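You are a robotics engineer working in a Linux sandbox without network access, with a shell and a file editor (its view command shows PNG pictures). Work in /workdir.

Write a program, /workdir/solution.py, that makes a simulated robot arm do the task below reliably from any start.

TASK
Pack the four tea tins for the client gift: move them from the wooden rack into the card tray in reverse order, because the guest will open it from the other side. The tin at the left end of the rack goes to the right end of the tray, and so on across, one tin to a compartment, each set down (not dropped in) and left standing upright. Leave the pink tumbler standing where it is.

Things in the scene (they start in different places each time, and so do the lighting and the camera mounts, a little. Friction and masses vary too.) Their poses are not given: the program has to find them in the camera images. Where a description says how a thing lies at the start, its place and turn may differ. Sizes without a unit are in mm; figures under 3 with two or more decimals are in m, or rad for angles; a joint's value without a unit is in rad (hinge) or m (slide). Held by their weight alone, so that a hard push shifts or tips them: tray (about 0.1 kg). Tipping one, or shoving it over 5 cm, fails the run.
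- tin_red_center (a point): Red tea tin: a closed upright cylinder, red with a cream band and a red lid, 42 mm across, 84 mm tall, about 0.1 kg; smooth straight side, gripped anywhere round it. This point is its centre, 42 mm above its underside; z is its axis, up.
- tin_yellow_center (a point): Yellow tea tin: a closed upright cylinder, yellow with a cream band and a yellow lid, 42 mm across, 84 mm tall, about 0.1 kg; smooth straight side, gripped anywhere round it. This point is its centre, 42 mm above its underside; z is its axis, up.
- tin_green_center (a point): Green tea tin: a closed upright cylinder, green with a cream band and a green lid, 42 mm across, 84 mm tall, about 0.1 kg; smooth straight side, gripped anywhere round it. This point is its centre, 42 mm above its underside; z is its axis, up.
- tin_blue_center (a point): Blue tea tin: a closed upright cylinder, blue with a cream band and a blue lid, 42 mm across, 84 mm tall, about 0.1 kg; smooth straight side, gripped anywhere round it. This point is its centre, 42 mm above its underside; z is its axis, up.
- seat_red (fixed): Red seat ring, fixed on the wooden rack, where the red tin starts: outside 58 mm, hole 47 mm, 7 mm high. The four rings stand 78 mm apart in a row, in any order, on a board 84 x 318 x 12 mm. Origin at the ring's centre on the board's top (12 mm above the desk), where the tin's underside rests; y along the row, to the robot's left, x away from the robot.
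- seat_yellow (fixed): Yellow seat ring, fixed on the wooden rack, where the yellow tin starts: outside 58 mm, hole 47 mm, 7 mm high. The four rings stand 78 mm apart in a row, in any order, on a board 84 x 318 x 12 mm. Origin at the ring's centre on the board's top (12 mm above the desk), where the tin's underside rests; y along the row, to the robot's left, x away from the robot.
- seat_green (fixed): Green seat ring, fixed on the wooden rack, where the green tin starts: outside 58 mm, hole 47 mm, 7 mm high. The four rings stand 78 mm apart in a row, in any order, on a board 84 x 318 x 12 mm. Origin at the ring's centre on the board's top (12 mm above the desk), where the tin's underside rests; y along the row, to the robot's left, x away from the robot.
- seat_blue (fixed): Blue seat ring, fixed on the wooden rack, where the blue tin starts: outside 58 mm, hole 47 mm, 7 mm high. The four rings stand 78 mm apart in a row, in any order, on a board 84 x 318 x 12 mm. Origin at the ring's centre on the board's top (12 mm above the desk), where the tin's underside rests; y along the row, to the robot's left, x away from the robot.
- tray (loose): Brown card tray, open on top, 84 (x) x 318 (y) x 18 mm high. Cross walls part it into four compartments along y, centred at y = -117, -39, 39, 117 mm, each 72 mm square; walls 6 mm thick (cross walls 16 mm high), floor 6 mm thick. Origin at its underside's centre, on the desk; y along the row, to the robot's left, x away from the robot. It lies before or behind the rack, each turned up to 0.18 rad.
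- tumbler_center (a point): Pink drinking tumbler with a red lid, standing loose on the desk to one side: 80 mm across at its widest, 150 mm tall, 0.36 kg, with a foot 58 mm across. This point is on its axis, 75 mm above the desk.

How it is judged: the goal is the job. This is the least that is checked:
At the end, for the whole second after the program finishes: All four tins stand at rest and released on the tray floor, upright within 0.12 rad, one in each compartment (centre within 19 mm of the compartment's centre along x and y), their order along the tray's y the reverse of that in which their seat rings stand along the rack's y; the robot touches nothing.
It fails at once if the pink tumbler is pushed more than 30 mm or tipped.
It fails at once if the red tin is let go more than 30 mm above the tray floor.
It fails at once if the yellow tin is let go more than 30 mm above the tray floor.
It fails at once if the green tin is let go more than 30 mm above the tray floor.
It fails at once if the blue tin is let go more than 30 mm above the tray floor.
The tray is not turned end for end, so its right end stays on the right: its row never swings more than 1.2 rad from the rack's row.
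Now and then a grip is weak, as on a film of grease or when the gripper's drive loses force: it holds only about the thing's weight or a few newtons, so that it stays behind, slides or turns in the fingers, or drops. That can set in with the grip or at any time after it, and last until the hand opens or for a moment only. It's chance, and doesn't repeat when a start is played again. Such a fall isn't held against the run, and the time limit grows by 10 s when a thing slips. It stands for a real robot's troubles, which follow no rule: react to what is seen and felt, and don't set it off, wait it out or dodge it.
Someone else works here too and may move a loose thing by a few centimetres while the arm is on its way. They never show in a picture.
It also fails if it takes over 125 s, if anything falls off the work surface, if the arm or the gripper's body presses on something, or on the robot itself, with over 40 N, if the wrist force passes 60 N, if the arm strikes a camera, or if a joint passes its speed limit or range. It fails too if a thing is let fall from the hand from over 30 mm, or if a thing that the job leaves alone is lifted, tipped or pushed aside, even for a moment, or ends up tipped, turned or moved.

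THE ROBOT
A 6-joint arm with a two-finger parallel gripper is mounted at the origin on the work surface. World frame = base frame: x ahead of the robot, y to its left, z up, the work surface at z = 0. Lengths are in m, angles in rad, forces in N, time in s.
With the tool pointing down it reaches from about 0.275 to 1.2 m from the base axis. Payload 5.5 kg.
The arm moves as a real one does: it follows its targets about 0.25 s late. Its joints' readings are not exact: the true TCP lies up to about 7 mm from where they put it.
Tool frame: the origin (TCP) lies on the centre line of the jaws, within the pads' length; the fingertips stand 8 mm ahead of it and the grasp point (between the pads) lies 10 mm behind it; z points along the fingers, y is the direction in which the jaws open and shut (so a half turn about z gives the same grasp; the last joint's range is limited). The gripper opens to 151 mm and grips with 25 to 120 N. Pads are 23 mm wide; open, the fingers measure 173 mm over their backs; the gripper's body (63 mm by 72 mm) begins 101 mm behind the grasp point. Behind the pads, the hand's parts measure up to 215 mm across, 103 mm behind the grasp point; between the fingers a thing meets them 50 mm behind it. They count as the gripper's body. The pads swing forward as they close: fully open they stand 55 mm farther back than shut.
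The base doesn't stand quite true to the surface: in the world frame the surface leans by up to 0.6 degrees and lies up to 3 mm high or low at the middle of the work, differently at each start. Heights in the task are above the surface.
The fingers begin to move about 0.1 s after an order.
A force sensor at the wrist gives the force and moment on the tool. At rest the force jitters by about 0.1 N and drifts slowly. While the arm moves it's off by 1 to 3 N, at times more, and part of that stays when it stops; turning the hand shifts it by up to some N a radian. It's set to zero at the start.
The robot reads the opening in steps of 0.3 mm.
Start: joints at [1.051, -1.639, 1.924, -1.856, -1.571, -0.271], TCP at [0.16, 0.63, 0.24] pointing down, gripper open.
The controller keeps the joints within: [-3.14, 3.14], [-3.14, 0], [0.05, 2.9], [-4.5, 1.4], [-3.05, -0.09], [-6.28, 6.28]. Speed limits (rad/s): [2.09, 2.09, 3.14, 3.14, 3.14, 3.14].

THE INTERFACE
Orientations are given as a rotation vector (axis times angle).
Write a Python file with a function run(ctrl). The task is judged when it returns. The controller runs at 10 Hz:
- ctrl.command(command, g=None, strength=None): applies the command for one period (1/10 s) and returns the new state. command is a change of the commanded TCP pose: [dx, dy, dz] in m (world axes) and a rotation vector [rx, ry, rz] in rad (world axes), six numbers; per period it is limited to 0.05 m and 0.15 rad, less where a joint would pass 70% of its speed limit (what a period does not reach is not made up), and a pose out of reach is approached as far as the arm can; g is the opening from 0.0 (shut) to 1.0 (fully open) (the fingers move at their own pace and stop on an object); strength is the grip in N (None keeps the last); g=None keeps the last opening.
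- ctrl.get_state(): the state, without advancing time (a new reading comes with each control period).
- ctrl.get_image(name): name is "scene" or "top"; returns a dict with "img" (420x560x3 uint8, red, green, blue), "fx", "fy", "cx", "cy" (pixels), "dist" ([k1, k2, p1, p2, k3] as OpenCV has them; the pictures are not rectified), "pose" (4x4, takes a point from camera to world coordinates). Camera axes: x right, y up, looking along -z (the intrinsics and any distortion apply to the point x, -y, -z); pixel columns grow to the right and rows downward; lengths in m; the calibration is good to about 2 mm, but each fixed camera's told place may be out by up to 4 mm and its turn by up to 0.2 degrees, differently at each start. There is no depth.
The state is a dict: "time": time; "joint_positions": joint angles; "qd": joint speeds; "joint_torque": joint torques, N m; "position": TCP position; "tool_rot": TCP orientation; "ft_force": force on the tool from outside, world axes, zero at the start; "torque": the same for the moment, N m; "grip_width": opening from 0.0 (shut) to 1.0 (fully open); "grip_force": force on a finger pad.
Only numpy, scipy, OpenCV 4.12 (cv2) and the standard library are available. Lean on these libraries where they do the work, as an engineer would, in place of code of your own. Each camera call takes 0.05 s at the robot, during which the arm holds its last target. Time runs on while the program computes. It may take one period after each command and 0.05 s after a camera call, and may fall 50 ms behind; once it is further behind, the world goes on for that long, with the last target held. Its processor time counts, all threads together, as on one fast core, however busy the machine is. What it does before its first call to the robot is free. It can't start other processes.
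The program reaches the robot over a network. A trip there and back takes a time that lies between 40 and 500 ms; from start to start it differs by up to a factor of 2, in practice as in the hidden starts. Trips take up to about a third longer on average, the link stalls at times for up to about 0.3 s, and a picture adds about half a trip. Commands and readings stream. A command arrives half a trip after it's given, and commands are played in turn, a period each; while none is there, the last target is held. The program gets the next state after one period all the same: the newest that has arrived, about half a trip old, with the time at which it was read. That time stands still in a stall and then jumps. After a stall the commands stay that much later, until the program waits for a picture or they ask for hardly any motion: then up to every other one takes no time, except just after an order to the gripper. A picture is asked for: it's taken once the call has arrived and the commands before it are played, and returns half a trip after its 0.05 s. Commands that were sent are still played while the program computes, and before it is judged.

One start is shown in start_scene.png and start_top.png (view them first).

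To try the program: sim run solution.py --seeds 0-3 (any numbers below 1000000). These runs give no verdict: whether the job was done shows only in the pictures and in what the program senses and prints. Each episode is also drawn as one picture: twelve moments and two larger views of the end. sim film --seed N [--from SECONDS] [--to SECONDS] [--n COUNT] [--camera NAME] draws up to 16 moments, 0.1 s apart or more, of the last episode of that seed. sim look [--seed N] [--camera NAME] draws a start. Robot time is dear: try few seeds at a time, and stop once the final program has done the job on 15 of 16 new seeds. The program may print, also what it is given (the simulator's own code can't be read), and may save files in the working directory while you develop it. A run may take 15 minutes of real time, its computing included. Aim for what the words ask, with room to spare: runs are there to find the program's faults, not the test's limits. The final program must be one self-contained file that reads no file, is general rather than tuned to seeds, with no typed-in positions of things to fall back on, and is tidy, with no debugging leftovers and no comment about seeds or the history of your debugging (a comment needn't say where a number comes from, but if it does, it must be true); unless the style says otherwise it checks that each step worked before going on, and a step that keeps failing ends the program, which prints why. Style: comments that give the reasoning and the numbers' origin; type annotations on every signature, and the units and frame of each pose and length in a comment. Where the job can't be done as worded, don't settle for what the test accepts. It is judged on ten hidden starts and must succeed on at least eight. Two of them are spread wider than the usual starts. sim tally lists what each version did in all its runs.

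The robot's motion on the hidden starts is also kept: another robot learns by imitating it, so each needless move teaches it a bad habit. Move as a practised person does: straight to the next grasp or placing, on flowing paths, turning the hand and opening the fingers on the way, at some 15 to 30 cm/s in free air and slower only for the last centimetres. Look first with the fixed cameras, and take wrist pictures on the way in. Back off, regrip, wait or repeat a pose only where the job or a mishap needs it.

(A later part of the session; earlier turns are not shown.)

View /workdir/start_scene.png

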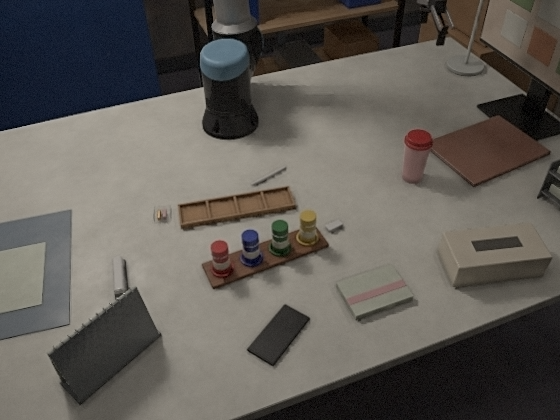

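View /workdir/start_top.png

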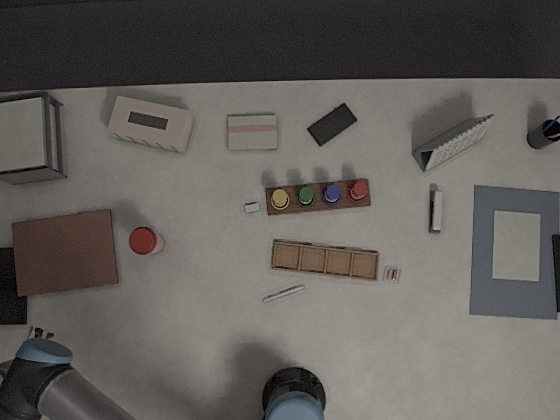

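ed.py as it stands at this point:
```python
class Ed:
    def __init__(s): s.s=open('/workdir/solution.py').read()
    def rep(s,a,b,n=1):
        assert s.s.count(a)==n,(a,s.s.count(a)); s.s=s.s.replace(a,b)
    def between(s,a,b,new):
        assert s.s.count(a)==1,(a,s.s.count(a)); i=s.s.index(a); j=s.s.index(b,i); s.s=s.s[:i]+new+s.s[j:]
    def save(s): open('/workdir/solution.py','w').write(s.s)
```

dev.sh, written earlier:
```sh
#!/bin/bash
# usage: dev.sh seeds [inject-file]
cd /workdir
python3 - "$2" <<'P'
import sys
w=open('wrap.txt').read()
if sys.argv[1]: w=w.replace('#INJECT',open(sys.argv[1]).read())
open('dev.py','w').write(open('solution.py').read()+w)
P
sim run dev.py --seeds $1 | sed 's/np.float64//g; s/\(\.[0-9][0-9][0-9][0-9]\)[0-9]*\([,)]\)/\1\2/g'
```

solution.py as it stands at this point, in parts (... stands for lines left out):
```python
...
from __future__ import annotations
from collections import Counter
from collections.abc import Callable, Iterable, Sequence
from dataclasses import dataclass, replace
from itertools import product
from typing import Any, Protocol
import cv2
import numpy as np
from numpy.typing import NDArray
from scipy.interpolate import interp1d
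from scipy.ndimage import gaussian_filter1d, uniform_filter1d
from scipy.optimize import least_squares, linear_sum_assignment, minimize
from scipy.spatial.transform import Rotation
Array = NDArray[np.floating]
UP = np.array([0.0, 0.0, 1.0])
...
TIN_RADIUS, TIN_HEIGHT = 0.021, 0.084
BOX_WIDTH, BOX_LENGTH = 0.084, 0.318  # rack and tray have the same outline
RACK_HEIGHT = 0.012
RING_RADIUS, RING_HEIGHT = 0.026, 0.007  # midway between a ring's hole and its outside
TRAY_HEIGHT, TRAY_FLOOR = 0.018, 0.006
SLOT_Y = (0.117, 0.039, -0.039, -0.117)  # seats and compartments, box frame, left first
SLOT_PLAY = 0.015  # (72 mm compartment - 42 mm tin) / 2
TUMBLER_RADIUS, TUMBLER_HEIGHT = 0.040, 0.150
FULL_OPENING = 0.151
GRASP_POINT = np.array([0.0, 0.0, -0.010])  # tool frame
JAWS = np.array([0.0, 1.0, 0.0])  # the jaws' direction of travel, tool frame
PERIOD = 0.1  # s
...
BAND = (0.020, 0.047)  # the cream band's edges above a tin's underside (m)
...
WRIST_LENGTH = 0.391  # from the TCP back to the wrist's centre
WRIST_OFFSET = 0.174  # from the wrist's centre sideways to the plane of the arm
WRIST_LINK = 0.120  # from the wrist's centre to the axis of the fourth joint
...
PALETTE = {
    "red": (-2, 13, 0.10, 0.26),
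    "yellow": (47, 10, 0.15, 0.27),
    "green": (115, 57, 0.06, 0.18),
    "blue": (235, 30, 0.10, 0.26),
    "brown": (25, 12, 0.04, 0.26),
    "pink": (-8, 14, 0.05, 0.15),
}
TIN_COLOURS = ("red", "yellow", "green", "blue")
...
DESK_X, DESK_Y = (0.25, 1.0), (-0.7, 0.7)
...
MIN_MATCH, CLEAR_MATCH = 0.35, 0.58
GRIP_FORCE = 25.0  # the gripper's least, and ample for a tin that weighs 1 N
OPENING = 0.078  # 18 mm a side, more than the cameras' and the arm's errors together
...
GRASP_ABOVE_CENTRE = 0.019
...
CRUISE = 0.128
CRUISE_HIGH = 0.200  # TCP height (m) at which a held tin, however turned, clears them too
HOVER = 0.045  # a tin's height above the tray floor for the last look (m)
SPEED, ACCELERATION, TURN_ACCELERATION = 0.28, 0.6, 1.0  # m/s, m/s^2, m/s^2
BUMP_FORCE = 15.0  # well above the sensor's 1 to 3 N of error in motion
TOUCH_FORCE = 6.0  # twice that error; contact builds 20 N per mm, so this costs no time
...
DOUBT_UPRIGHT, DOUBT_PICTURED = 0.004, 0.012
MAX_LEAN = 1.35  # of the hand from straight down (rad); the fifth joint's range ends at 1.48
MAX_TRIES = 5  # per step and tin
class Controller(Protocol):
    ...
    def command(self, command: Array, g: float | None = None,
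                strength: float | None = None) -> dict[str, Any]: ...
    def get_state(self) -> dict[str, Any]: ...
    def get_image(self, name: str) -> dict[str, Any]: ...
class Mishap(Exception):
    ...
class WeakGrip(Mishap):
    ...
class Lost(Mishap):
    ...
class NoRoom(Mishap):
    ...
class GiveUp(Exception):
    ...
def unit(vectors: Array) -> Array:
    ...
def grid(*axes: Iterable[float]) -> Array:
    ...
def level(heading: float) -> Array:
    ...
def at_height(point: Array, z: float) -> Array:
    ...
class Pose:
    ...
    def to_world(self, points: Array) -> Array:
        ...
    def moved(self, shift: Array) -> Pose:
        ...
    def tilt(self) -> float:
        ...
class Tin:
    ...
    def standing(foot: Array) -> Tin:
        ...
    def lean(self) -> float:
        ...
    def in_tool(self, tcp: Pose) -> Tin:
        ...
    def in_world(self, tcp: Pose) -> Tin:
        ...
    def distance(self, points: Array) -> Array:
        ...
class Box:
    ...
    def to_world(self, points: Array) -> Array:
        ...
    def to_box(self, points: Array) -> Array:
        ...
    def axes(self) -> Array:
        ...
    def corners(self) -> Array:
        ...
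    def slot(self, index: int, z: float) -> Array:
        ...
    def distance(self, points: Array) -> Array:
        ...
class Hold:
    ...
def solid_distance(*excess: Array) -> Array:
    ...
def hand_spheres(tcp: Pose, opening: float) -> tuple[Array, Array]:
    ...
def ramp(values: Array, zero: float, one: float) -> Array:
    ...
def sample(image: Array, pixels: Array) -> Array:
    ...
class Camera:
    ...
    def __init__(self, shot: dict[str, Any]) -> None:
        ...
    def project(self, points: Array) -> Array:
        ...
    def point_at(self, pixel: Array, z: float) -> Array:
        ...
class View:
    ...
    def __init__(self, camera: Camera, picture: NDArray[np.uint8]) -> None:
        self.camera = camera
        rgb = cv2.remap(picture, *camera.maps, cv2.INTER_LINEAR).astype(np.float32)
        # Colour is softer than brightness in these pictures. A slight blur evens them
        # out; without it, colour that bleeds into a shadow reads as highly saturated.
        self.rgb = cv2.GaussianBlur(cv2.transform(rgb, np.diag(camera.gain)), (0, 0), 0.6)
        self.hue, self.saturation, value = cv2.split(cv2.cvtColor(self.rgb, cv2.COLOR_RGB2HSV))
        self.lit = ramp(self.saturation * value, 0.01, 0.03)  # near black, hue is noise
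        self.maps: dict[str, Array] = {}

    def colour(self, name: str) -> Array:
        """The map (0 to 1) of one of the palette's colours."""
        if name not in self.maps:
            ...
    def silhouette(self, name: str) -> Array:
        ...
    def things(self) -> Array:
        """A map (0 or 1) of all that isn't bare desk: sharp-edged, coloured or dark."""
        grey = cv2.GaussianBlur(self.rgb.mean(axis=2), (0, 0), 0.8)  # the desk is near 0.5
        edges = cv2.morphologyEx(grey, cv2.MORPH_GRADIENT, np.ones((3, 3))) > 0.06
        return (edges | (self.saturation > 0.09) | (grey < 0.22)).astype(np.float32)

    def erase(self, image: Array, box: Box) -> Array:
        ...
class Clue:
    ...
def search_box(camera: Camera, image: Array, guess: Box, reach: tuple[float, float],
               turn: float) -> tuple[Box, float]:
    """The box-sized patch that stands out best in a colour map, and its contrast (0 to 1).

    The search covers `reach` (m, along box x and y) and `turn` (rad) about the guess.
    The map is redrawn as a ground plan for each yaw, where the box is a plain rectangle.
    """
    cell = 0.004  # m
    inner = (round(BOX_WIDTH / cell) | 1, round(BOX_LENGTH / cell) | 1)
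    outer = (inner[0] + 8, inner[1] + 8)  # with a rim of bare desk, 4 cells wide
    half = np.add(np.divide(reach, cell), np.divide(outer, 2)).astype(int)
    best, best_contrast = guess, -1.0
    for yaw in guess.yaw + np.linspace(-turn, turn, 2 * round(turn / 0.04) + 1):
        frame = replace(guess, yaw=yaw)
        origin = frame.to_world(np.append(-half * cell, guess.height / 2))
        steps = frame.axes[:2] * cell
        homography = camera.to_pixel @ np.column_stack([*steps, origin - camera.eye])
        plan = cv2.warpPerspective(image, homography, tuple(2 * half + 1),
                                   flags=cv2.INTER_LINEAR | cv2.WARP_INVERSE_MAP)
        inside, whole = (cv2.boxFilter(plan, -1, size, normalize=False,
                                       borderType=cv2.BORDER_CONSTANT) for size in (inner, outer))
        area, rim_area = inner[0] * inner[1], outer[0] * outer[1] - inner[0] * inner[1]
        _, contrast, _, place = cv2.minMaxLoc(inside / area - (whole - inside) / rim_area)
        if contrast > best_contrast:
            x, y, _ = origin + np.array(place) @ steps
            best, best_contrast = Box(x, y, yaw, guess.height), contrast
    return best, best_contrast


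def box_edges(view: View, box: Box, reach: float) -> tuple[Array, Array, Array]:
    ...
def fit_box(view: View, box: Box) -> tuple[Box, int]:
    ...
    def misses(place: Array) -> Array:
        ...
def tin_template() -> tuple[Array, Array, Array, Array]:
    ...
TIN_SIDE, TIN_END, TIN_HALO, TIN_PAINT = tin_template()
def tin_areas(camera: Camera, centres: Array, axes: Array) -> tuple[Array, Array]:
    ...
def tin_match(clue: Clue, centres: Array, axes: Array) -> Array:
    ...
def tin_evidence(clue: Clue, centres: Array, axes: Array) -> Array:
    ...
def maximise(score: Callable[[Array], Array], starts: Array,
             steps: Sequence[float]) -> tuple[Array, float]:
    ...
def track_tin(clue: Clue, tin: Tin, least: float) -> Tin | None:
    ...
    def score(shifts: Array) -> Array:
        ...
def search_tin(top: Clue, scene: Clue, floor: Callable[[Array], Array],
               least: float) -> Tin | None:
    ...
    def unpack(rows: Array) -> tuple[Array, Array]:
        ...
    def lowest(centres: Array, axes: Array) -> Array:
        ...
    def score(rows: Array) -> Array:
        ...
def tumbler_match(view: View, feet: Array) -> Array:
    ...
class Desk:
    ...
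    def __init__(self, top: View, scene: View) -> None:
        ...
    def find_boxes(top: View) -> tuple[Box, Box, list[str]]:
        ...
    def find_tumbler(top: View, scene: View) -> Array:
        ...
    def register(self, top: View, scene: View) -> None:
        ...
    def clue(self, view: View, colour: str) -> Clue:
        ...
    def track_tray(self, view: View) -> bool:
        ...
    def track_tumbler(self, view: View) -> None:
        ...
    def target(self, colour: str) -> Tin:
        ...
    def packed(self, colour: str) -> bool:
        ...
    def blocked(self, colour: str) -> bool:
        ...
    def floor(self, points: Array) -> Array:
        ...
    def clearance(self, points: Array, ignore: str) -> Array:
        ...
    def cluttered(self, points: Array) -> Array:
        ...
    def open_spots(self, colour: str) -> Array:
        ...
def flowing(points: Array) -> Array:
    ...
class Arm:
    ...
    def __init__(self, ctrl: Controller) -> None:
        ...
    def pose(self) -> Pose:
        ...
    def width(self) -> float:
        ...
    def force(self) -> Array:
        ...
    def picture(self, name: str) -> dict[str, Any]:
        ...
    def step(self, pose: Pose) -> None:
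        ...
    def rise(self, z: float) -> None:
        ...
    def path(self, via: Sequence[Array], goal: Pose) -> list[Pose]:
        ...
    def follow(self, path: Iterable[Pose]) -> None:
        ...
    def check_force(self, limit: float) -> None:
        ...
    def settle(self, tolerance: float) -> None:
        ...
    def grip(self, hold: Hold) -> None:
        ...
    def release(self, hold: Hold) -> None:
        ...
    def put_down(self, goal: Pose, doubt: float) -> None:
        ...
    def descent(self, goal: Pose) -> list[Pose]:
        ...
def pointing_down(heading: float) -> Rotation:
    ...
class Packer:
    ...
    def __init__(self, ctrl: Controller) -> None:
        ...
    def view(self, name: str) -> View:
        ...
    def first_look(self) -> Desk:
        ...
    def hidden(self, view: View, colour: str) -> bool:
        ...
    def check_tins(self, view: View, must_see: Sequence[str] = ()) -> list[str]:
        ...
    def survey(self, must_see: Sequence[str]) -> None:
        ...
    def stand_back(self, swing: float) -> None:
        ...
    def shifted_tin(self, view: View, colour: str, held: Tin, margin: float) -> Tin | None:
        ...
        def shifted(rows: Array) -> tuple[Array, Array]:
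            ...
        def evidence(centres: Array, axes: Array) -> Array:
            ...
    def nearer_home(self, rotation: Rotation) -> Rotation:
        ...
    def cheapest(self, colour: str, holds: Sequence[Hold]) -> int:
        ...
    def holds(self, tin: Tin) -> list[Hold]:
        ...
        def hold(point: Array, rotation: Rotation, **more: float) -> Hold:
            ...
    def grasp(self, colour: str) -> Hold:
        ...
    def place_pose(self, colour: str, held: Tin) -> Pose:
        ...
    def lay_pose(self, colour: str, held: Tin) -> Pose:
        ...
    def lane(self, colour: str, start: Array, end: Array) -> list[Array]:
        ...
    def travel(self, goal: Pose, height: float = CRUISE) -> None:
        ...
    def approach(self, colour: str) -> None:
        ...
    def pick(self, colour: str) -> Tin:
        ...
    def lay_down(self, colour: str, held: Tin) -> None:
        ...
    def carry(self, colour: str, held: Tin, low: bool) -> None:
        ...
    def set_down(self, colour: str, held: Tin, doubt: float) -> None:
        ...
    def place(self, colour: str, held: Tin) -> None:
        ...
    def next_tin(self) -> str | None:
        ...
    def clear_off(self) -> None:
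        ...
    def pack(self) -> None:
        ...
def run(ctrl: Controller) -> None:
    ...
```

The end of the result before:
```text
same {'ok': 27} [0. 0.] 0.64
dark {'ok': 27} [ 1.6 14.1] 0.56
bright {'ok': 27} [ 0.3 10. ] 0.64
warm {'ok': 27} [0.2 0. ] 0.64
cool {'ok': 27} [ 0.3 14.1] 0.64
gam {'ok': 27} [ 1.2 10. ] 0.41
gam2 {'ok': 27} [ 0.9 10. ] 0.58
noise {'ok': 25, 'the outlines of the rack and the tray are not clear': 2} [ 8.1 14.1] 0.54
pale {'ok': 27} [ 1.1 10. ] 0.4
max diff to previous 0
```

```bash
cd /workdir && sim run solution.py --seeds 100-103
```

```text
seed 100: ran (42.73 s, 0.45 s of it while the program computed)
  peaks (forces smoothed over 0.04 s; joint_speed as a share of its limit): {'wrist_N': 23.76, 'joint_speed': 0.32}
  printed:
    All four tins are seen standing in the tray, in reverse order.
seed 101: ran (39.78 s, 0.21 s of it while the program computed)
  peaks (forces smoothed over 0.04 s; joint_speed as a share of its limit): {'wrist_N': 22.09, 'joint_speed': 0.26}
  printed:
    All four tins are seen standing in the tray, in reverse order.
seed 102: ran (35.23 s, 0.17 s of it while the program computed)
  peaks (forces smoothed over 0.04 s; joint_speed as a share of its limit): {'wrist_N': 20.79, 'joint_speed': 0.27}
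  printed:
    All four tins are seen standing in the tray, in reverse order.
seed 103: stopped at 125.01 s: out of time (125.01 s, 3.32 s of it while the program computed)
  peaks (forces smoothed over 0.04 s; joint_speed as a share of its limit): {'wrist_N': 20.25, 'joint_speed': 0.44}
  printed:
    The yellow tin has shifted in the fingers.
    While placing the yellow tin, it is no longer lined up with its compartment.
    No landing was felt; the next picture will tell how the tin stands.
    The yellow tin has shifted in the fingers.
    While placing the yellow tin, it is no longer lined up with its compartment.
    The yellow tin has shifted in the fingers.
    While placing the yellow tin, it is no longer lined up with its compartment.
seed 100 drawn, picture: /workdir/pics/film_69_100.png
seed 101 drawn, picture: /workdir/pics/film_69_101.png
seed 102 drawn, picture: /workdir/pics/film_69_102.png
seed 103 drawn, picture: /workdir/pics/film_69_103.png
4 run
```

View /workdir/pics/film_69_103.png

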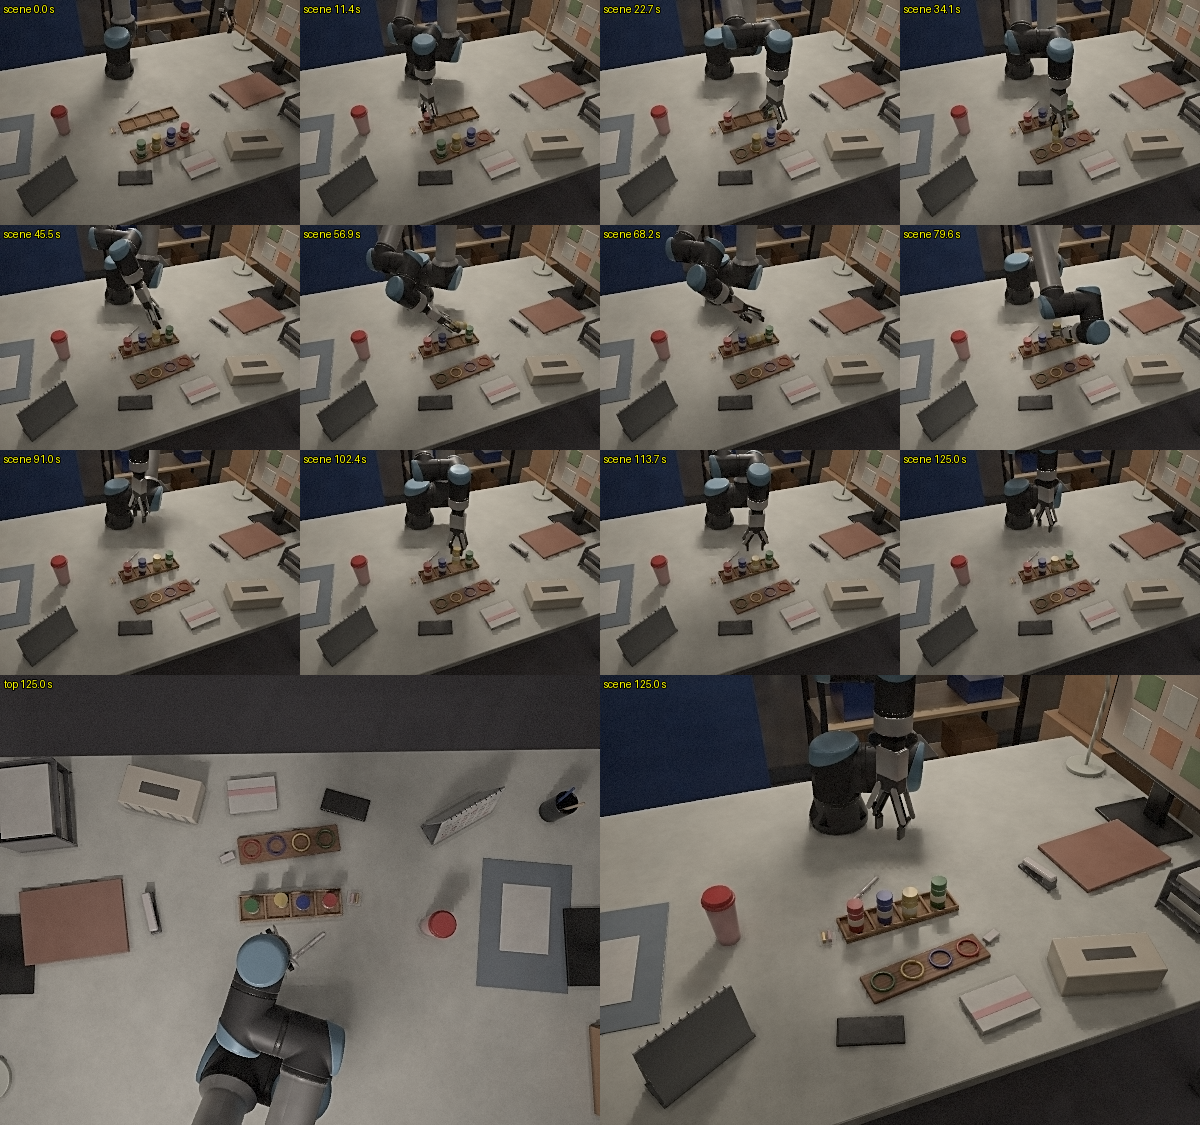

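```bash
cd /workdir && cat > inj_noshift.txt <<'P'
_st=Packer.shifted_tin
def st(s,view,c,held,m):
    r=_st(s,view,c,held,m); print('shift',c,r); return None
Packer.shifted_tin=st
P
./dev.sh 103 inj_noshift.txt; sim film --seed 103 --from 30 --to 38 --n 8 >/dev/null; ls -t logs | head -1
```

```text
seed 103: ran (116.48 s, 3.82 s of it while the program computed)
  peaks (forces smoothed over 0.04 s; joint_speed as a share of its limit): {'wrist_N': 20.16, 'joint_speed': 0.43}
  printed:
    6.0 DBG grip (array([668.6, 148.9,  63. ]), 0.0, 0.042)
    8.8 shift red None
    15.2 DBG grip (array([698.7, -83.2,  63. ]), 0.0, 0.042)
    18.0 shift green None
    24.5 DBG grip (array([678.7,  71.5,  63. ]), 0.0, 0.042)
    26.9 shift blue None
    33.1 DBG grip (array([688.7,  -5.8,  63. ]), 0.0, 0.042)
    35.5 shift yellow None
    42.9 DBG survey {}
    47.4 DBG grip (array([495.8,  82.6,  50.6]), 0.62, 0.042)
    51.6 shift yellow Tin(centre=array([-0.,  0., -0.]), axis=array([-0.,  0., -1.]))
    57.9 No landing was felt; the next picture will tell how the tin stands.
    61.0 DBG survey {}
    64.3 DBG grip (array([487.9,  75.3,  31.9]), 0.46, 0.042)
    70.0 shift yellow None
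    79.5 DBG survey {}
    83.8 DBG grip (array([490.2,  71.4,  61.9]), 0.28, 0.042)
    86.1 shift yellow None
    98.3 DBG survey {}
    103.1 DBG grip (array([500.9,  62.2,  60.9]), 0.21, 0.042)
    105.5 shift yellow None
    114.7 DBG survey {}
    114.7 Stopped: the yellow tin is not packed after 5 tries.
    END  red top [-0.2 -0.7] scene [ 1.6 -0.6]; yellow top [10.7 -5.5] scene [ 6.  -2.8]; green top [-0.5 -2.6] scene [ 1.4 -4.7]; blue top [-1.3  0.6] scene [ 2.7 -0.1];
    /workdir/logs/r70875450.pkl
seed 103 drawn, picture: /workdir/pics/film_70_103.png
1 run
r70875450.pkl
```

```bash
cd /workdir && cat > t26.py <<'P'
import pickle,sys,numpy as np,cv2
from solution import *
log,pics=pickle.load(open('logs/r70875450.pkl','rb'))
for i,p in enumerate(pics[:18]): print(i,p[0],round(p[3]['time'],1))
sc=[p for p in pics if p[0]=='scene']; tp=[p for p in pics if p[0]=='top']
cams=dict(scene=Camera(sc[0][4]),top=Camera(tp[0][4])); print({k:c.gain*255 for k,c in cams.items()})
D=Desk(View(cams['top'],tp[0][4]['img']),View(cams['scene'],sc[0][4]['img']))
rows=[]
for i in (0,1,10,11,12,13,14):
    p=pics[i]; v=View(cams[p[0]],p[4]['img']); tin=D.tins['yellow'] if i<2 else D.target('yellow')
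    cl=D.clue(v,'yellow'); t=track_tin(cl,tin,-1); 
    print(i,p[0],t and tin_match(cl,t.centre[None],t.axis[None]), t and (t.centre-tin.centre)*1e3)
    u,w=v.camera.project(tin.centre).astype(int); sl=np.s_[w-25:w+25,u-25:u+25]
    raw=cv2.remap(p[4]['img'],*v.camera.maps,cv2.INTER_LINEAR)
    g=lambda a:np.dstack([np.clip(a[sl],0,1)*255]*3)
    rows.append(np.vstack([raw[sl],np.clip(v.rgb[sl]*255*1.3,0,255),g(v.colour('yellow')),g(cl.image),g(v.saturation*2),g((v.hue-20)/50)]))
cv2.imwrite('tmp.png',cv2.resize(np.hstack(rows).astype(np.uint8),None,fx=4,fy=4,interpolation=cv2.INTER_NEAREST)[...,::-1])
P
python3 t26.py
```

View /workdir/tmp.png

```text
0 top 0.2
1 scene 0.5
2 scene 4.3
3 scene 8.8
4 scene 13.3
5 scene 18.0
6 scene 22.7
7 scene 26.9
8 scene 31.3
9 scene 35.5
10 scene 39.2
11 top 39.5
12 scene 39.8
13 top 41.8
14 scene 42.0
15 top 42.5
16 scene 42.7
17 scene 45.6
{'scene': array([1.1184211, 1.1915888, 1.314433 ], dtype=float32), 'top': array([1.1697247, 1.2259616, 1.314433 ], dtype=float32)}
0 top [0.80161314] [-2.99523926  0.21459961  0.        ]
1 scene [0.62689146] [ 4.83242798 -1.11566162  0.        ]
10 scene [0.38532983] [-0.2578125  1.359375   0.       ]
11 top [0.] [-10. -10.   0.]
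12 scene [0.41254075] [0.93740845 1.15557861 0.        ]
13 top [0.80020354] [-2.4677124  -1.69015503  0.        ]
14 scene [0.41397938] [ 1.52270508 -1.20849609  0.        ]
```

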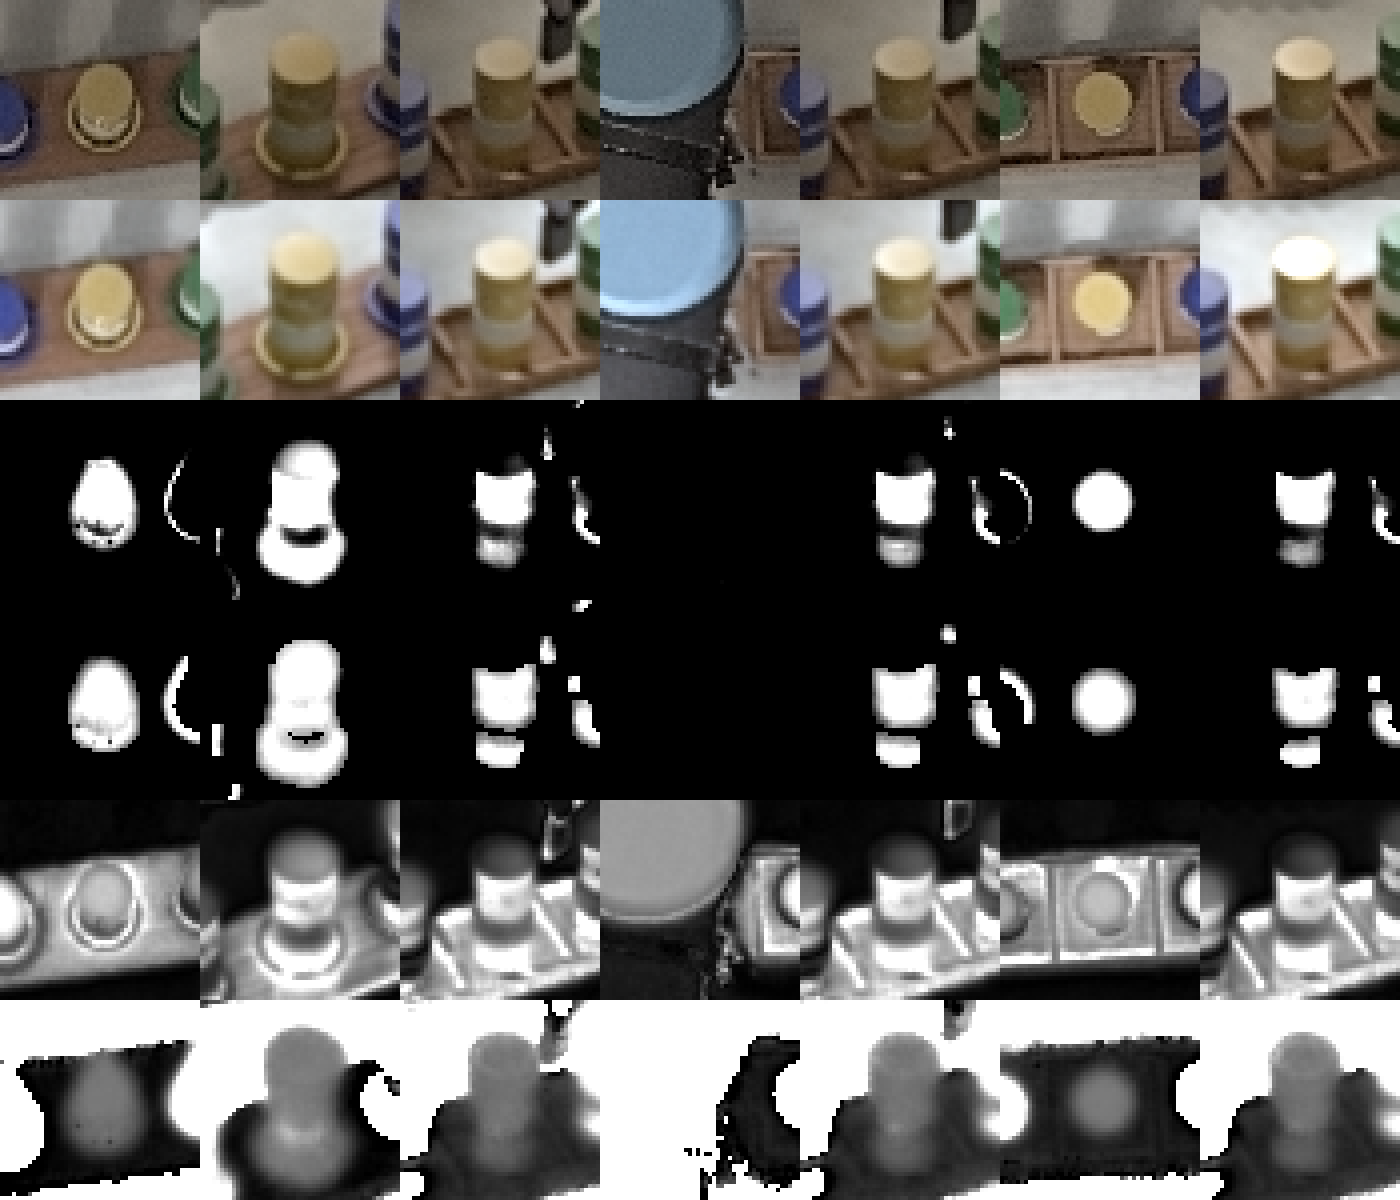

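```bash
cd /workdir && cat > common.py <<'P'
import pickle,glob,os,numpy as np,cv2,time
from solution import *
def runs(unique=False):
    seen=set()
    for f in sorted(glob.glob('logs/*.pkl'),key=os.path.getmtime,reverse=True):
        d=pickle.load(open(f,'rb'))
        if len(d)!=2: continue
        log,pics=d
        sc=[p for p in pics if p[0]=='scene']; tp=[p for p in pics if p[0]=='top']
        if len(sc)<2: continue
        k=tuple(np.array(sc[0][4]['pose'])[:3,3].round(4))
        if unique and k in seen: continue
        seen.add(k)
        cams=dict(scene=Camera(sc[0][4]),top=Camera(tp[0][4]))
        T,S=View(cams['top'],tp[0][4]['img']),View(cams['scene'],sc[0][4]['img'])
        yield f[5:-4],log,pics,cams,Desk(T,S),T,S,sc,tp
P
cat > t27.py <<'P'
from common import *
from collections import defaultdict
R=defaultdict(list)
for f,log,pics,cams,D,T,S,sc,tp in runs(True):
    E=View(cams['scene'],sc[-1][4]['img'])
    for c in TIN_COLOURS:
        for v,tin,nm in ((S,D.tins[c],'S'),(T,D.tins[c],'T'),(E,D.target(c),'S')):
            t=track_tin(D.clue(v,c),tin,.35)
            if t is None: continue
            fr=unit(at_height(v.camera.eye-t.centre,0))
            lin=v.rgb**2.2; ch=lin.max(2)-lin.min(2)
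            for part,p in (('lid',t.centre+UP*.042),('band',t.centre-UP*.009+fr*.021),('side',t.centre+UP*.022+fr*.021)):
                if nm=='T' and part!='lid': continue
                px=v.camera.project(p[None])
                R[c,nm,part].append([sample(m,px)[0] for m in (v.saturation,v.rgb.max(2),ch,(v.hue+90)%360-90)])
    desk=grid(np.linspace(.3,.45,6),np.linspace(-.2,.2,8),[0])
    lin=S.rgb**2.2; ch=lin.max(2)-lin.min(2); R['desk','S','-'].append([np.percentile(sample(m,S.camera.project(desk)),80) for m in (S.saturation,S.rgb.max(2),ch,S.hue)])
np.set_printoptions(precision=2,suppress=True,linewidth=200)
for k,v in sorted(R.items()):
    v=np.array(v); print(k,len(v),*[n+str(np.percentile(v[:,i],[0,5,50,95,100])) for i,n in enumerate(('S','V','C','H'))])
for c in TIN_COLOURS:
    v=np.array(R[c,'S','lid']); print(c,v[np.argsort(v[:,0])[:4]].round(2).tolist())
P
python3 t27.py
```

```text
('blue', 'S', 'band') 55 S[0.01 0.01 0.03 0.09 0.13] V[0.31 0.32 0.39 0.55 0.59] C[0.   0.   0.01 0.02 0.03] H[-17.38  19.38  48.6  205.85 220.04]
('blue', 'S', 'lid') 55 S[0.23 0.31 0.56 0.63 0.64] V[0.34 0.37 0.45 0.6  0.62] C[0.07 0.09 0.14 0.2  0.21] H[228.95 229.54 231.3  233.11 234.32]
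('blue', 'S', 'side') 55 S[0.18 0.22 0.32 0.4  0.44] V[0.24 0.27 0.36 0.55 0.61] C[0.02 0.03 0.05 0.16 0.19] H[229.21 229.61 232.93 236.82 240.11]
('blue', 'T', 'lid') 28 S[0.41 0.41 0.53 0.57 0.58] V[0.35 0.36 0.42 0.46 0.48] C[0.07 0.08 0.12 0.15 0.16] H[230.34 231.06 231.91 233.41 233.56]
('desk', 'S', '-') 28 S[0.01 0.02 0.15 0.33 0.46] V[0.49 0.51 0.55 0.72 0.73] C[0.   0.01 0.03 0.07 0.07] H[127.15 160.89 201.86 253.74 276.25]
('green', 'S', 'band') 55 S[0.05 0.05 0.08 0.13 0.15] V[0.31 0.33 0.37 0.54 0.58] C[0.01 0.01 0.02 0.04 0.06] H[ 46.57  47.59  70.45  93.16 106.62]
('green', 'S', 'lid') 55 S[0.14 0.16 0.38 0.44 0.45] V[0.21 0.29 0.35 0.47 0.63] C[0.02 0.04 0.06 0.09 0.11] H[123.21 126.23 130.18 135.97 141.69]
('green', 'S', 'side') 55 S[0.1  0.11 0.19 0.28 0.33] V[0.17 0.2  0.31 0.43 0.51] C[0.01 0.01 0.02 0.06 0.08] H[107.16 112.53 128.07 139.11 144.69]
('green', 'T', 'lid') 28 S[0.23 0.24 0.33 0.35 0.35] V[0.27 0.3  0.33 0.36 0.37] C[0.03 0.04 0.05 0.06 0.06] H[126.01 127.02 130.82 133.63 136.24]
('red', 'S', 'band') 55 S[0.08 0.09 0.13 0.17 0.19] V[0.34 0.35 0.39 0.57 0.6 ] C[0.02 0.03 0.04 0.06 0.07] H[17.96 20.95 28.03 36.98 40.09]
('red', 'S', 'lid') 55 S[0.24 0.34 0.57 0.63 0.64] V[0.33 0.4  0.51 0.6  0.67] C[0.08 0.11 0.19 0.23 0.24] H[-3.85 -2.28 -0.48  0.6   1.56]
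('red', 'S', 'side') 55 S[0.24 0.28 0.36 0.46 0.54] V[0.28 0.31 0.38 0.54 0.59] C[0.04 0.05 0.07 0.17 0.2 ] H[-3.88 -2.42 -0.12  2.66  3.4 ]
('red', 'T', 'lid') 28 S[0.43 0.44 0.51 0.55 0.56] V[0.37 0.42 0.47 0.53 0.54] C[0.09 0.12 0.15 0.2  0.2 ] H[-2.62 -2.29 -0.98  0.69  1.22]
('yellow', 'S', 'band') 55 S[0.09 0.1  0.14 0.2  0.27] V[0.31 0.34 0.39 0.56 0.58] C[0.02 0.03 0.04 0.06 0.08] H[36.3  37.95 45.59 58.13 60.65]
('yellow', 'S', 'lid') 55 S[0.12 0.31 0.47 0.51 0.52] V[0.42 0.44 0.56 0.65 0.91] C[0.12 0.13 0.21 0.26 0.27] H[42.77 44.06 45.96 49.09 49.84]
('yellow', 'S', 'side') 55 S[0.25 0.29 0.37 0.44 0.47] V[0.32 0.34 0.39 0.55 0.59] C[0.05 0.06 0.08 0.18 0.2 ] H[38.46 39.99 43.53 46.72 47.85]
('yellow', 'T', 'lid') 28 S[0.35 0.35 0.39 0.42 0.43] V[0.46 0.49 0.55 0.59 0.6 ] C[0.12 0.14 0.17 0.21 0.21] H[42.26 43.29 44.5  46.74 47.5 ]
red [[0.23999999463558197, 0.5699999928474426, 0.12999999523162842, -1.5199999809265137], [0.2800000011920929, 0.6700000166893005, 0.20999999344348907, -1.25], [0.28999999165534973, 0.5699999928474426, 0.1599999964237213, -3.8499999046325684], [0.36000001430511475, 0.6299999952316284, 0.2199999988079071, 1.559999942779541]]
yellow [[0.11999999731779099, 0.9100000262260437, 0.20000000298023224, 42.77000045776367], [0.27000001072883606, 0.6100000143051147, 0.17000000178813934, 44.81999969482422], [0.28999999165534973, 0.6800000071525574, 0.23000000417232513, 44.119998931884766], [0.3199999928474426, 0.6299999952316284, 0.20999999344348907, 46.0]]
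green [[0.14000000059604645, 0.4699999988079071, 0.05000000074505806, 134.97000122070312], [0.15000000596046448, 0.6299999952316284, 0.10999999940395355, 141.69000244140625], [0.15000000596046448, 0.4099999964237213, 0.03999999910593033, 125.69000244140625], [0.1599999964237213, 0.49000000953674316, 0.07000000029802322, 138.61000061035156]]
blue [[0.23000000417232513, 0.6100000143051147, 0.14000000059604645, 232.64999389648438], [0.2800000011920929, 0.6000000238418579, 0.17000000178813934, 232.72000122070312], [0.30000001192092896, 0.4699999988079071, 0.10999999940395355, 232.2100067138672], [0.3100000023841858, 0.44999998807907104, 0.09000000357627869, 234.32000732421875]]
```

```bash
cd /workdir && cp solution.py old.py && python3 - <<'P'
from ed import Ed
e=Ed()
e.between('''        self.rgb = cv2.GaussianBlur(cv2.transform''','''        self.hue, self.saturation''','''        rgb = cv2.GaussianBlur(cv2.transform(rgb, np.diag(camera.gain)), (0, 0), 0.6)
        self.grey = cv2.transform(rgb, np.full((1, 3), 1 / 3))  # the desk is near 0.5
        # A highlight can wash a lid out. It only adds white light, and no paint here is
        # brighter than 0.6 without one, so the light beyond that is taken off again.
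        light = rgb * rgb  # pixel values go roughly with the root of the light
        glare = np.maximum(np.maximum.reduce(cv2.split(light)) - 0.6**2, 0.0)
        self.rgb = np.sqrt(np.maximum(light - glare[..., None], 0.0))
''')
e.rep('''        grey = cv2.GaussianBlur(self.rgb.mean(axis=2), (0, 0), 0.8)  # the desk is near 0.5
''','''        grey = cv2.GaussianBlur(self.grey, (0, 0), 0.8)
''')
e.save()
P
cat > t28.py <<'P'
from common import *
import old, solution as new, sys
np.set_printoptions(precision=2,suppress=True,linewidth=200)
out={}
for M in (old,new):
    third=[];con=[];m=[];tv=[];mar=[];cnt=[]
    for f,log,pics,cams,D,T,S,sc,tp in runs(True):
        ct,cs=M.Camera(tp[0][4]),M.Camera(sc[0][4])
        t0=time.process_time(); T=M.View(ct,tp[0][4]['img']); tv.append(time.process_time()-t0); S=M.View(cs,sc[0][4]['img'])
        D=M.Desk(T,S)
        painted=np.max([T.colour(n) for n in (*TIN_COLOURS,'brown')],axis=0); c3=[]
        for k in range(3):
            b,c=M.search_box(ct,painted,M.Box(np.mean(DESK_X),0,0,.012),(.375,.7-.159),.48); painted=T.erase(painted,b); c3.append(c)
        con.append(min(c3[:2])); third.append(c3[2]); cnt.append([M.fit_box(v,b)[1] for v in (T,S) for b in (D.rack,D.tray)])
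        E=M.View(cs,(sc[-1] if f!='r70875450' else pics[10])[4]['img'])
        for c in TIN_COLOURS:
            for v,tin in ((S,D.tins[c]),(E,D.target(c))):
                cl=D.clue(v,c); t=M.track_tin(cl,tin,.2)
                if t: m.append((round(float(M.tin_match(cl,t.centre[None],t.axis[None])[0]),2),f,c,v is E))
    print(M.__name__,'contrast min',np.min(con),'third',np.sort(third)[-5:],'view ms',np.mean(tv)*1e3,'counts',np.min(cnt,0))
    print(sorted(m)[:8],np.percentile([x[0] for x in m],[5,25,50,95]))
P
python3 t28.py
```

```text
old contrast min 0.6924583911895752 third [0.58 0.6  0.63 0.64 0.67] view ms 6.7241180714286655 counts [ 82 101  60  90]
[(0.39, 'r70875450', 'yellow', True), (0.62, 'r52389534', 'blue', True), (0.62, 'r61262313', 'yellow', True), (0.63, 'r49167963', 'green', True), (0.63, 'r70875450', 'green', True), (0.63, 'r70875450', 'yellow', False), (0.64, 'r49171010', 'blue', True), (0.64, 'r52378438', 'yellow', True)] [0.65 0.71 0.75 0.84]
solution contrast min 0.6924583911895752 third [0.58 0.6  0.63 0.64 0.67] view ms 9.652122071428451 counts [ 82 101  60  90]
[(0.55, 'r70875450', 'yellow', True), (0.62, 'r61262313', 'yellow', True), (0.63, 'r49167963', 'green', True), (0.63, 'r52389534', 'blue', True), (0.63, 'r70875450', 'green', True), (0.64, 'r49171010', 'blue', True), (0.64, 'r52378438', 'yellow', True), (0.64, 'r52389534', 'yellow', False)] [0.65 0.71 0.75 0.84]
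```

```bash
cd /workdir && cat > t29.py <<'P'
from common import *
ims=[]
for f,log,pics,cams,D,T,S,sc,tp in runs(True):
    ct=cams['top']
    painted=np.max([T.colour(n) for n in (*TIN_COLOURS,'brown')],axis=0); c3=[]; p0=painted
    for k in range(4):
        b,c=search_box(ct,painted,Box(np.mean(DESK_X),0,0,.012),(.375,.7-.159),.48); painted=T.erase(painted,b); c3.append((round(c,2),round(b.x,2),round(b.y,2),fit_box(T,b)[1]))
    br=T.erase(T.colour('brown'),D.rack); c4=[]
    for k in range(2):
        b,c=search_box(ct,br,D.rack,(.35,.25),.56); br=T.erase(br,b); c4.append(round(c,2))
    print(f,[tuple(map(float,x)) for x in c3],c4,(D.rack.to_box(np.array([D.tray.x,D.tray.y,0]))[:2]).round(2),round(D.tray.yaw-D.rack.yaw,2))
    if c3[2][0]>.62: ims.append(np.hstack([tp[0][4]['img'],np.dstack([p0*255]*3).astype(np.uint8)]))
cv2.imwrite('tmp.png',np.vstack(ims)[...,::-1])
P
python3 t29.py
```

View /workdir/tmp.png

```text
r70875450 [(0.84, 0.49, 0.03, 108.0), (0.78, 0.69, 0.03, 93.0), (0.3, 0.48, 0.66, 0.0), (0.27, 0.4, 0.64, 0.0)] [0.85, 0.03] [-0.19  0.02] -0.08
r65346387 [(0.82, 0.68, -0.11, 112.0), (0.72, 0.51, -0.18, 91.0), (0.49, 0.45, 0.66, 0.0), (0.42, 0.38, 0.63, 0.0)] [0.83, 0.02] [0.17 0.08] 0.15
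r65338851 [(0.87, 0.69, 0.04, 113.0), (0.8, 0.5, -0.03, 111.0), (0.58, 0.48, 0.67, 0.0), (0.57, 0.4, 0.64, 0.0)] [0.86, 0.01] [0.19 0.06] -0.19
r65309698 [(0.87, 0.48, 0.02, 114.0), (0.79, 0.66, 0.05, 94.0), (0.26, 0.44, -0.49, 0.0), (0.19, 0.29, -0.69, 0.0)] [0.88, 0.03] [-0.19 -0.04] -0.15
r64675437 [(0.83, 0.64, 0.09, 105.0), (0.8, 0.46, 0.07, 108.0), (0.4, 0.48, 0.66, 0.0), (0.39, 0.4, 0.64, 0.0)] [0.85, 0.15] [0.18 0.05] 0.04
r64663833 [(0.74, 0.53, 0.08, 104.0), (0.69, 0.71, 0.13, 112.0), (0.42, 0.5, 0.61, 0.0), (0.3, 0.43, 0.66, 0.0)] [0.7, 0.06] [0.17 0.08] 0.01
r64477827 [(0.88, 0.49, -0.12, 112.0), (0.77, 0.68, 0.03, 82.0), (0.3, 0.54, -0.58, 0.0), (0.28, 0.48, 0.66, 0.0)] [0.87, 0.03] [-0.19 -0.14] 0.06
r61262313 [(0.86, 0.48, 0.16, 113.0), (0.76, 0.66, 0.1, 88.0), (0.63, 0.48, 0.66, 0.0), (0.58, 0.4, 0.64, 0.0)] [0.87, 0.25] [-0.19  0.04] 0.17
r61244109 [(0.86, 0.42, 0.17, 111.0), (0.78, 0.61, 0.13, 100.0), (0.35, 0.52, 0.59, 0.0), (0.35, 0.45, 0.66, 0.0)] [0.87, 0.04] [-0.2   0.01] 0.16
r60702406 [(0.87, 0.45, -0.13, 104.0), (0.79, 0.63, -0.09, 89.0), (0.57, 0.48, 0.66, 0.0), (0.57, 0.4, 0.64, 0.0)] [0.87, 0.03] [-0.19 -0.02] -0.05
r60067423 [(0.84, 0.45, 0.06, 101.0), (0.79, 0.63, 0.0, 89.0), (0.4, 0.51, 0.6, 0.0), (0.47, 0.43, 0.65, 0.0)] [0.84, 0.03] [-0.18  0.06] 0.17
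r59773982 [(0.86, 0.65, -0.01, 114.0), (0.76, 0.47, -0.07, 98.0), (0.36, 0.48, 0.66, 0.0), (0.34, 0.4, 0.64, 0.0)] [0.86, 0.02] [0.17 0.07] 0.08
r59418202 [(0.85, 0.64, -0.02, 113.0), (0.75, 0.45, 0.12, 103.0), (0.51, 0.48, 0.66, 0.0), (0.46, 0.4, 0.64, 0.0)] [0.86, 0.23] [ 0.2 -0.1] 0.11
r59394451 [(0.88, 0.44, 0.2, 114.0), (0.75, 0.61, 0.19, 94.0), (0.27, 0.52, 0.6, 0.0), (0.19, 0.43, 0.65, 0.0)] [0.88, 0.11] [-0.17 -0.  ] -0.09
r59332403 [(0.87, 0.48, -0.11, 106.0), (0.78, 0.66, -0.18, 86.0), (0.4, 0.54, 0.56, 0.0), (0.42, 0.48, 0.66, 0.0)] [0.87, 0.02] [-0.19  0.05] 0.18
r53774907 [(0.81, 0.49, 0.04, 106.0), (0.81, 0.67, 0.12, 99.0), (0.38, 0.45, 0.66, 0.0), (0.32, 0.38, 0.63, 0.0)] [0.81, 0.12] [0.17 0.1 ] 0.04
r53618755 [(0.87, 0.6, -0.14, 113.0), (0.76, 0.42, -0.15, 103.0), (0.33, 0.51, 0.67, 0.0), (0.32, 0.43, 0.65, 0.0)] [0.88, 0.02] [0.17 0.03] 0.25
r53601523 [(0.86, 0.41, 0.16, 114.0), (0.8, 0.59, 0.0, 95.0), (0.32, 0.43, 0.52, 0.0), (0.22, 0.51, 0.67, 0.0)] [0.86, 0.07] [-0.2   0.13] -0.02
r52825667 [(0.88, 0.48, -0.04, 113.0), (0.8, 0.66, 0.08, 91.0), (0.29, 0.53, -0.62, 0.0), (0.25, 0.48, 0.66, 0.0)] [0.88, 0.03] [-0.19 -0.1 ] 0.05
r52781829 [(0.84, 0.71, -0.06, 105.0), (0.8, 0.52, 0.07, 106.0), (0.36, 0.51, 0.62, 0.0), (0.32, 0.43, 0.65, 0.0)] [0.84, 0.04] [ 0.18 -0.15] -0.15
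r52389534 [(0.86, 0.64, 0.03, 111.0), (0.81, 0.47, 0.05, 107.0), (0.67, 0.48, 0.66, 0.0), (0.64, 0.4, 0.64, 0.0)] [0.86, 0.27] [0.18 0.  ] 0.04
r52378438 [(0.86, 0.7, 0.09, 114.0), (0.78, 0.51, 0.04, 113.0), (0.64, 0.48, 0.66, 0.0), (0.62, 0.4, 0.64, 0.0)] [0.86, 0.18] [0.19 0.07] -0.02
r52364360 [(0.89, 0.47, 0.01, 114.0), (0.8, 0.65, -0.03, 92.0), (0.37, 0.48, 0.66, 0.0), (0.38, 0.53, 0.57, 0.0)] [0.88, 0.02] [-0.18  0.02] 0.21
r52315574 [(0.88, 0.46, 0.19, 114.0), (0.83, 0.62, 0.09, 89.0), (0.39, 0.5, 0.61, 0.0), (0.29, 0.45, 0.66, 0.0)] [0.88, 0.16] [-0.18  0.08] -0.09
r49171010 [(0.85, 0.65, 0.07, 113.0), (0.81, 0.46, -0.05, 106.0), (0.39, 0.5, 0.61, 0.0), (0.25, 0.45, 0.66, 0.0)] [0.85, 0.02] [0.16 0.15] 0.25
r49167963 [(0.88, 0.4, 0.18, 114.0), (0.8, 0.57, 0.06, 102.0), (0.6, 0.48, 0.67, 0.0), (0.57, 0.41, 0.68, 0.0)] [0.88, 0.12] [-0.16  0.15] -0.19
r49167347 [(0.88, 0.47, -0.03, 111.0), (0.78, 0.66, 0.03, 94.0), (0.33, 0.55, 0.55, 0.0), (0.26, 0.45, 0.66, 0.0)] [0.87, 0.03] [-0.18 -0.05] -0.15
r49157444 [(0.88, 0.66, -0.07, 114.0), (0.81, 0.47, -0.16, 109.0), (0.47, 0.43, 0.65, 0.0), (0.3, 0.35, 0.62, 0.0)] [0.86, 0.02] [0.17 0.11] -0.02
```

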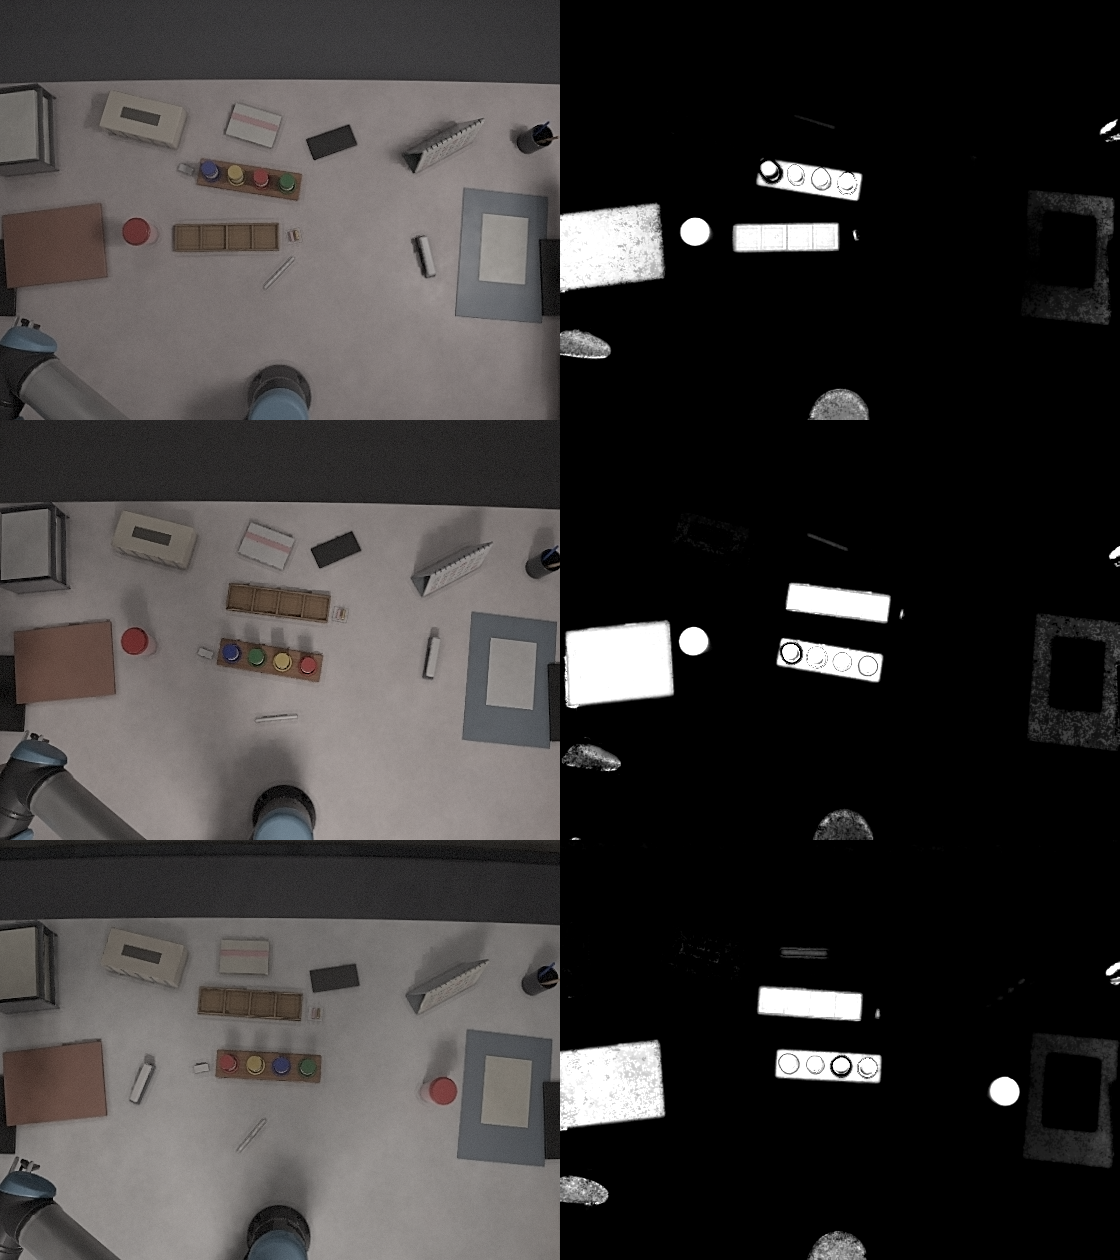

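```bash
cd /workdir && python3 - <<'P'
from ed import Ed
e=Ed()
e.between('''    half = np.add(np.divide(reach, cell)''','''    return best, best_contrast''','''    area, rim_area = np.prod(inner), np.prod(outer) - np.prod(inner)
    span = np.divide(reach, cell).astype(int)
    margin = np.floor_divide(outer, 2)  # of the plan, for boxes at the limit of the search
    best, best_contrast = guess, -1.0
    for yaw in guess.yaw + np.linspace(-turn, turn, 2 * round(turn / 0.04) + 1):
        frame = replace(guess, yaw=yaw)
        origin = frame.to_world(np.append(-(span + margin) * cell, guess.height / 2))
        steps = frame.axes[:2] * cell
        homography = camera.to_pixel @ np.column_stack([*steps, origin - camera.eye])
        plan = cv2.warpPerspective(image, homography, tuple(2 * (span + margin) + 1),
                                   flags=cv2.INTER_LINEAR | cv2.WARP_INVERSE_MAP)
        inside, whole = (cv2.boxFilter(plan, -1, size, normalize=False)
                         [margin[1]:-margin[1], margin[0]:-margin[0]] for size in (inner, outer))
        _, contrast, _, place = cv2.minMaxLoc(inside / area - (whole - inside) / rim_area)
        if contrast > best_contrast:
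            x, y, _ = origin + (place + margin) @ steps
            best, best_contrast = Box(x, y, yaw, guess.height), contrast
''')
e.rep("area, rim_area = np.prod(inner), np.prod(outer) - np.prod(inner)","area = inner[0] * inner[1]\n    rim_area = outer[0] * outer[1] - area")
e.save()
P
python3 t28.py | tail -2
cat > t30.py <<'P'
# margins: upright vs leaning in search, for tins known upright
from common import *
import solution as so
F=[]
_m=so.maximise
def mx(s,st,steps):
    r=_m(s,st,steps); F.append(r); return r
res=[]
def test(f,D,top,scene,c,truth):
    so.maximise=mx; F.clear()
    t=search_tin(D.clue(top,c),D.clue(scene,c),D.floor,0.1); so.maximise=_m
    up=max([s for p,s in F if len(p)==2],default=-9); ot=max([(s,p[4]) for p,s in F if len(p)>2],default=(-9,0))
    res.append((round(up-ot[0],2),f,c,round(float(ot[1]),2),t and round(1e3*np.linalg.norm(t.centre-truth.centre))))
for f,log,pics,cams,D,T,S,sc,tp in runs(True):
    for c in TIN_COLOURS: test(f,D,T,S,c,D.tins[c])
    if f=='r70875450':
        for i in (13,15):
            for c in TIN_COLOURS: test(f+'end',D,View(cams['top'],pics[i][4]['img']),View(cams['scene'],pics[i+1][4]['img']),c,D.target(c))
print(*sorted(res)[:10],sep='\n'); print([r for r in res if 'end' in r[1]]); print(np.percentile([r[0] for r in res],[5,50,95]))
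P
python3 t30.py
```

```text
solution contrast min 0.6924583911895752 third [0.32 0.32 0.34 0.36 0.39] view ms 9.249858821428449 counts [ 82 101  60  90]
[(0.55, 'r70875450', 'yellow', True), (0.62, 'r61262313', 'yellow', True), (0.63, 'r49167963', 'green', True), (0.63, 'r52389534', 'blue', True), (0.63, 'r70875450', 'green', True), (0.64, 'r49171010', 'blue', True), (0.64, 'r52378438', 'yellow', True), (0.64, 'r52389534', 'yellow', False)] [0.65 0.71 0.75 0.84]
(np.float64(0.0), 'r65338851', 'yellow', 0.31, 2)
(np.float64(0.03), 'r59773982', 'yellow', 0.29, 1)
(np.float64(0.03), 'r65338851', 'green', 3.26, 2)
(np.float64(0.03), 'r70875450', 'green', 3.24, 1)
(np.float64(0.03), 'r70875450end', 'green', 0.2, 3)
(np.float64(0.03), 'r70875450end', 'green', 0.2, 3)
(np.float64(0.03), 'r70875450end', 'yellow', 0.22, 1)
(np.float64(0.03), 'r70875450end', 'yellow', 0.22, 1)
(np.float64(0.04), 'r49167963', 'green', 0.27, 1)
(np.float64(0.04), 'r49171010', 'yellow', 0.26, 1)
[(np.float64(0.09), 'r70875450end', 'red', 0.21, 1), (np.float64(0.03), 'r70875450end', 'yellow', 0.22, 1), (np.float64(0.03), 'r70875450end', 'green', 0.2, 3), (np.float64(0.13), 'r70875450end', 'blue', 0.21, 2), (np.float64(0.16), 'r70875450end', 'red', 0.2, 1), (np.float64(0.03), 'r70875450end', 'yellow', 0.22, 1), (np.float64(0.03), 'r70875450end', 'green', 0.2, 3), (np.float64(0.12), 'r70875450end', 'blue', 0.23, 2)]
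[0.03 0.11 0.16]
```

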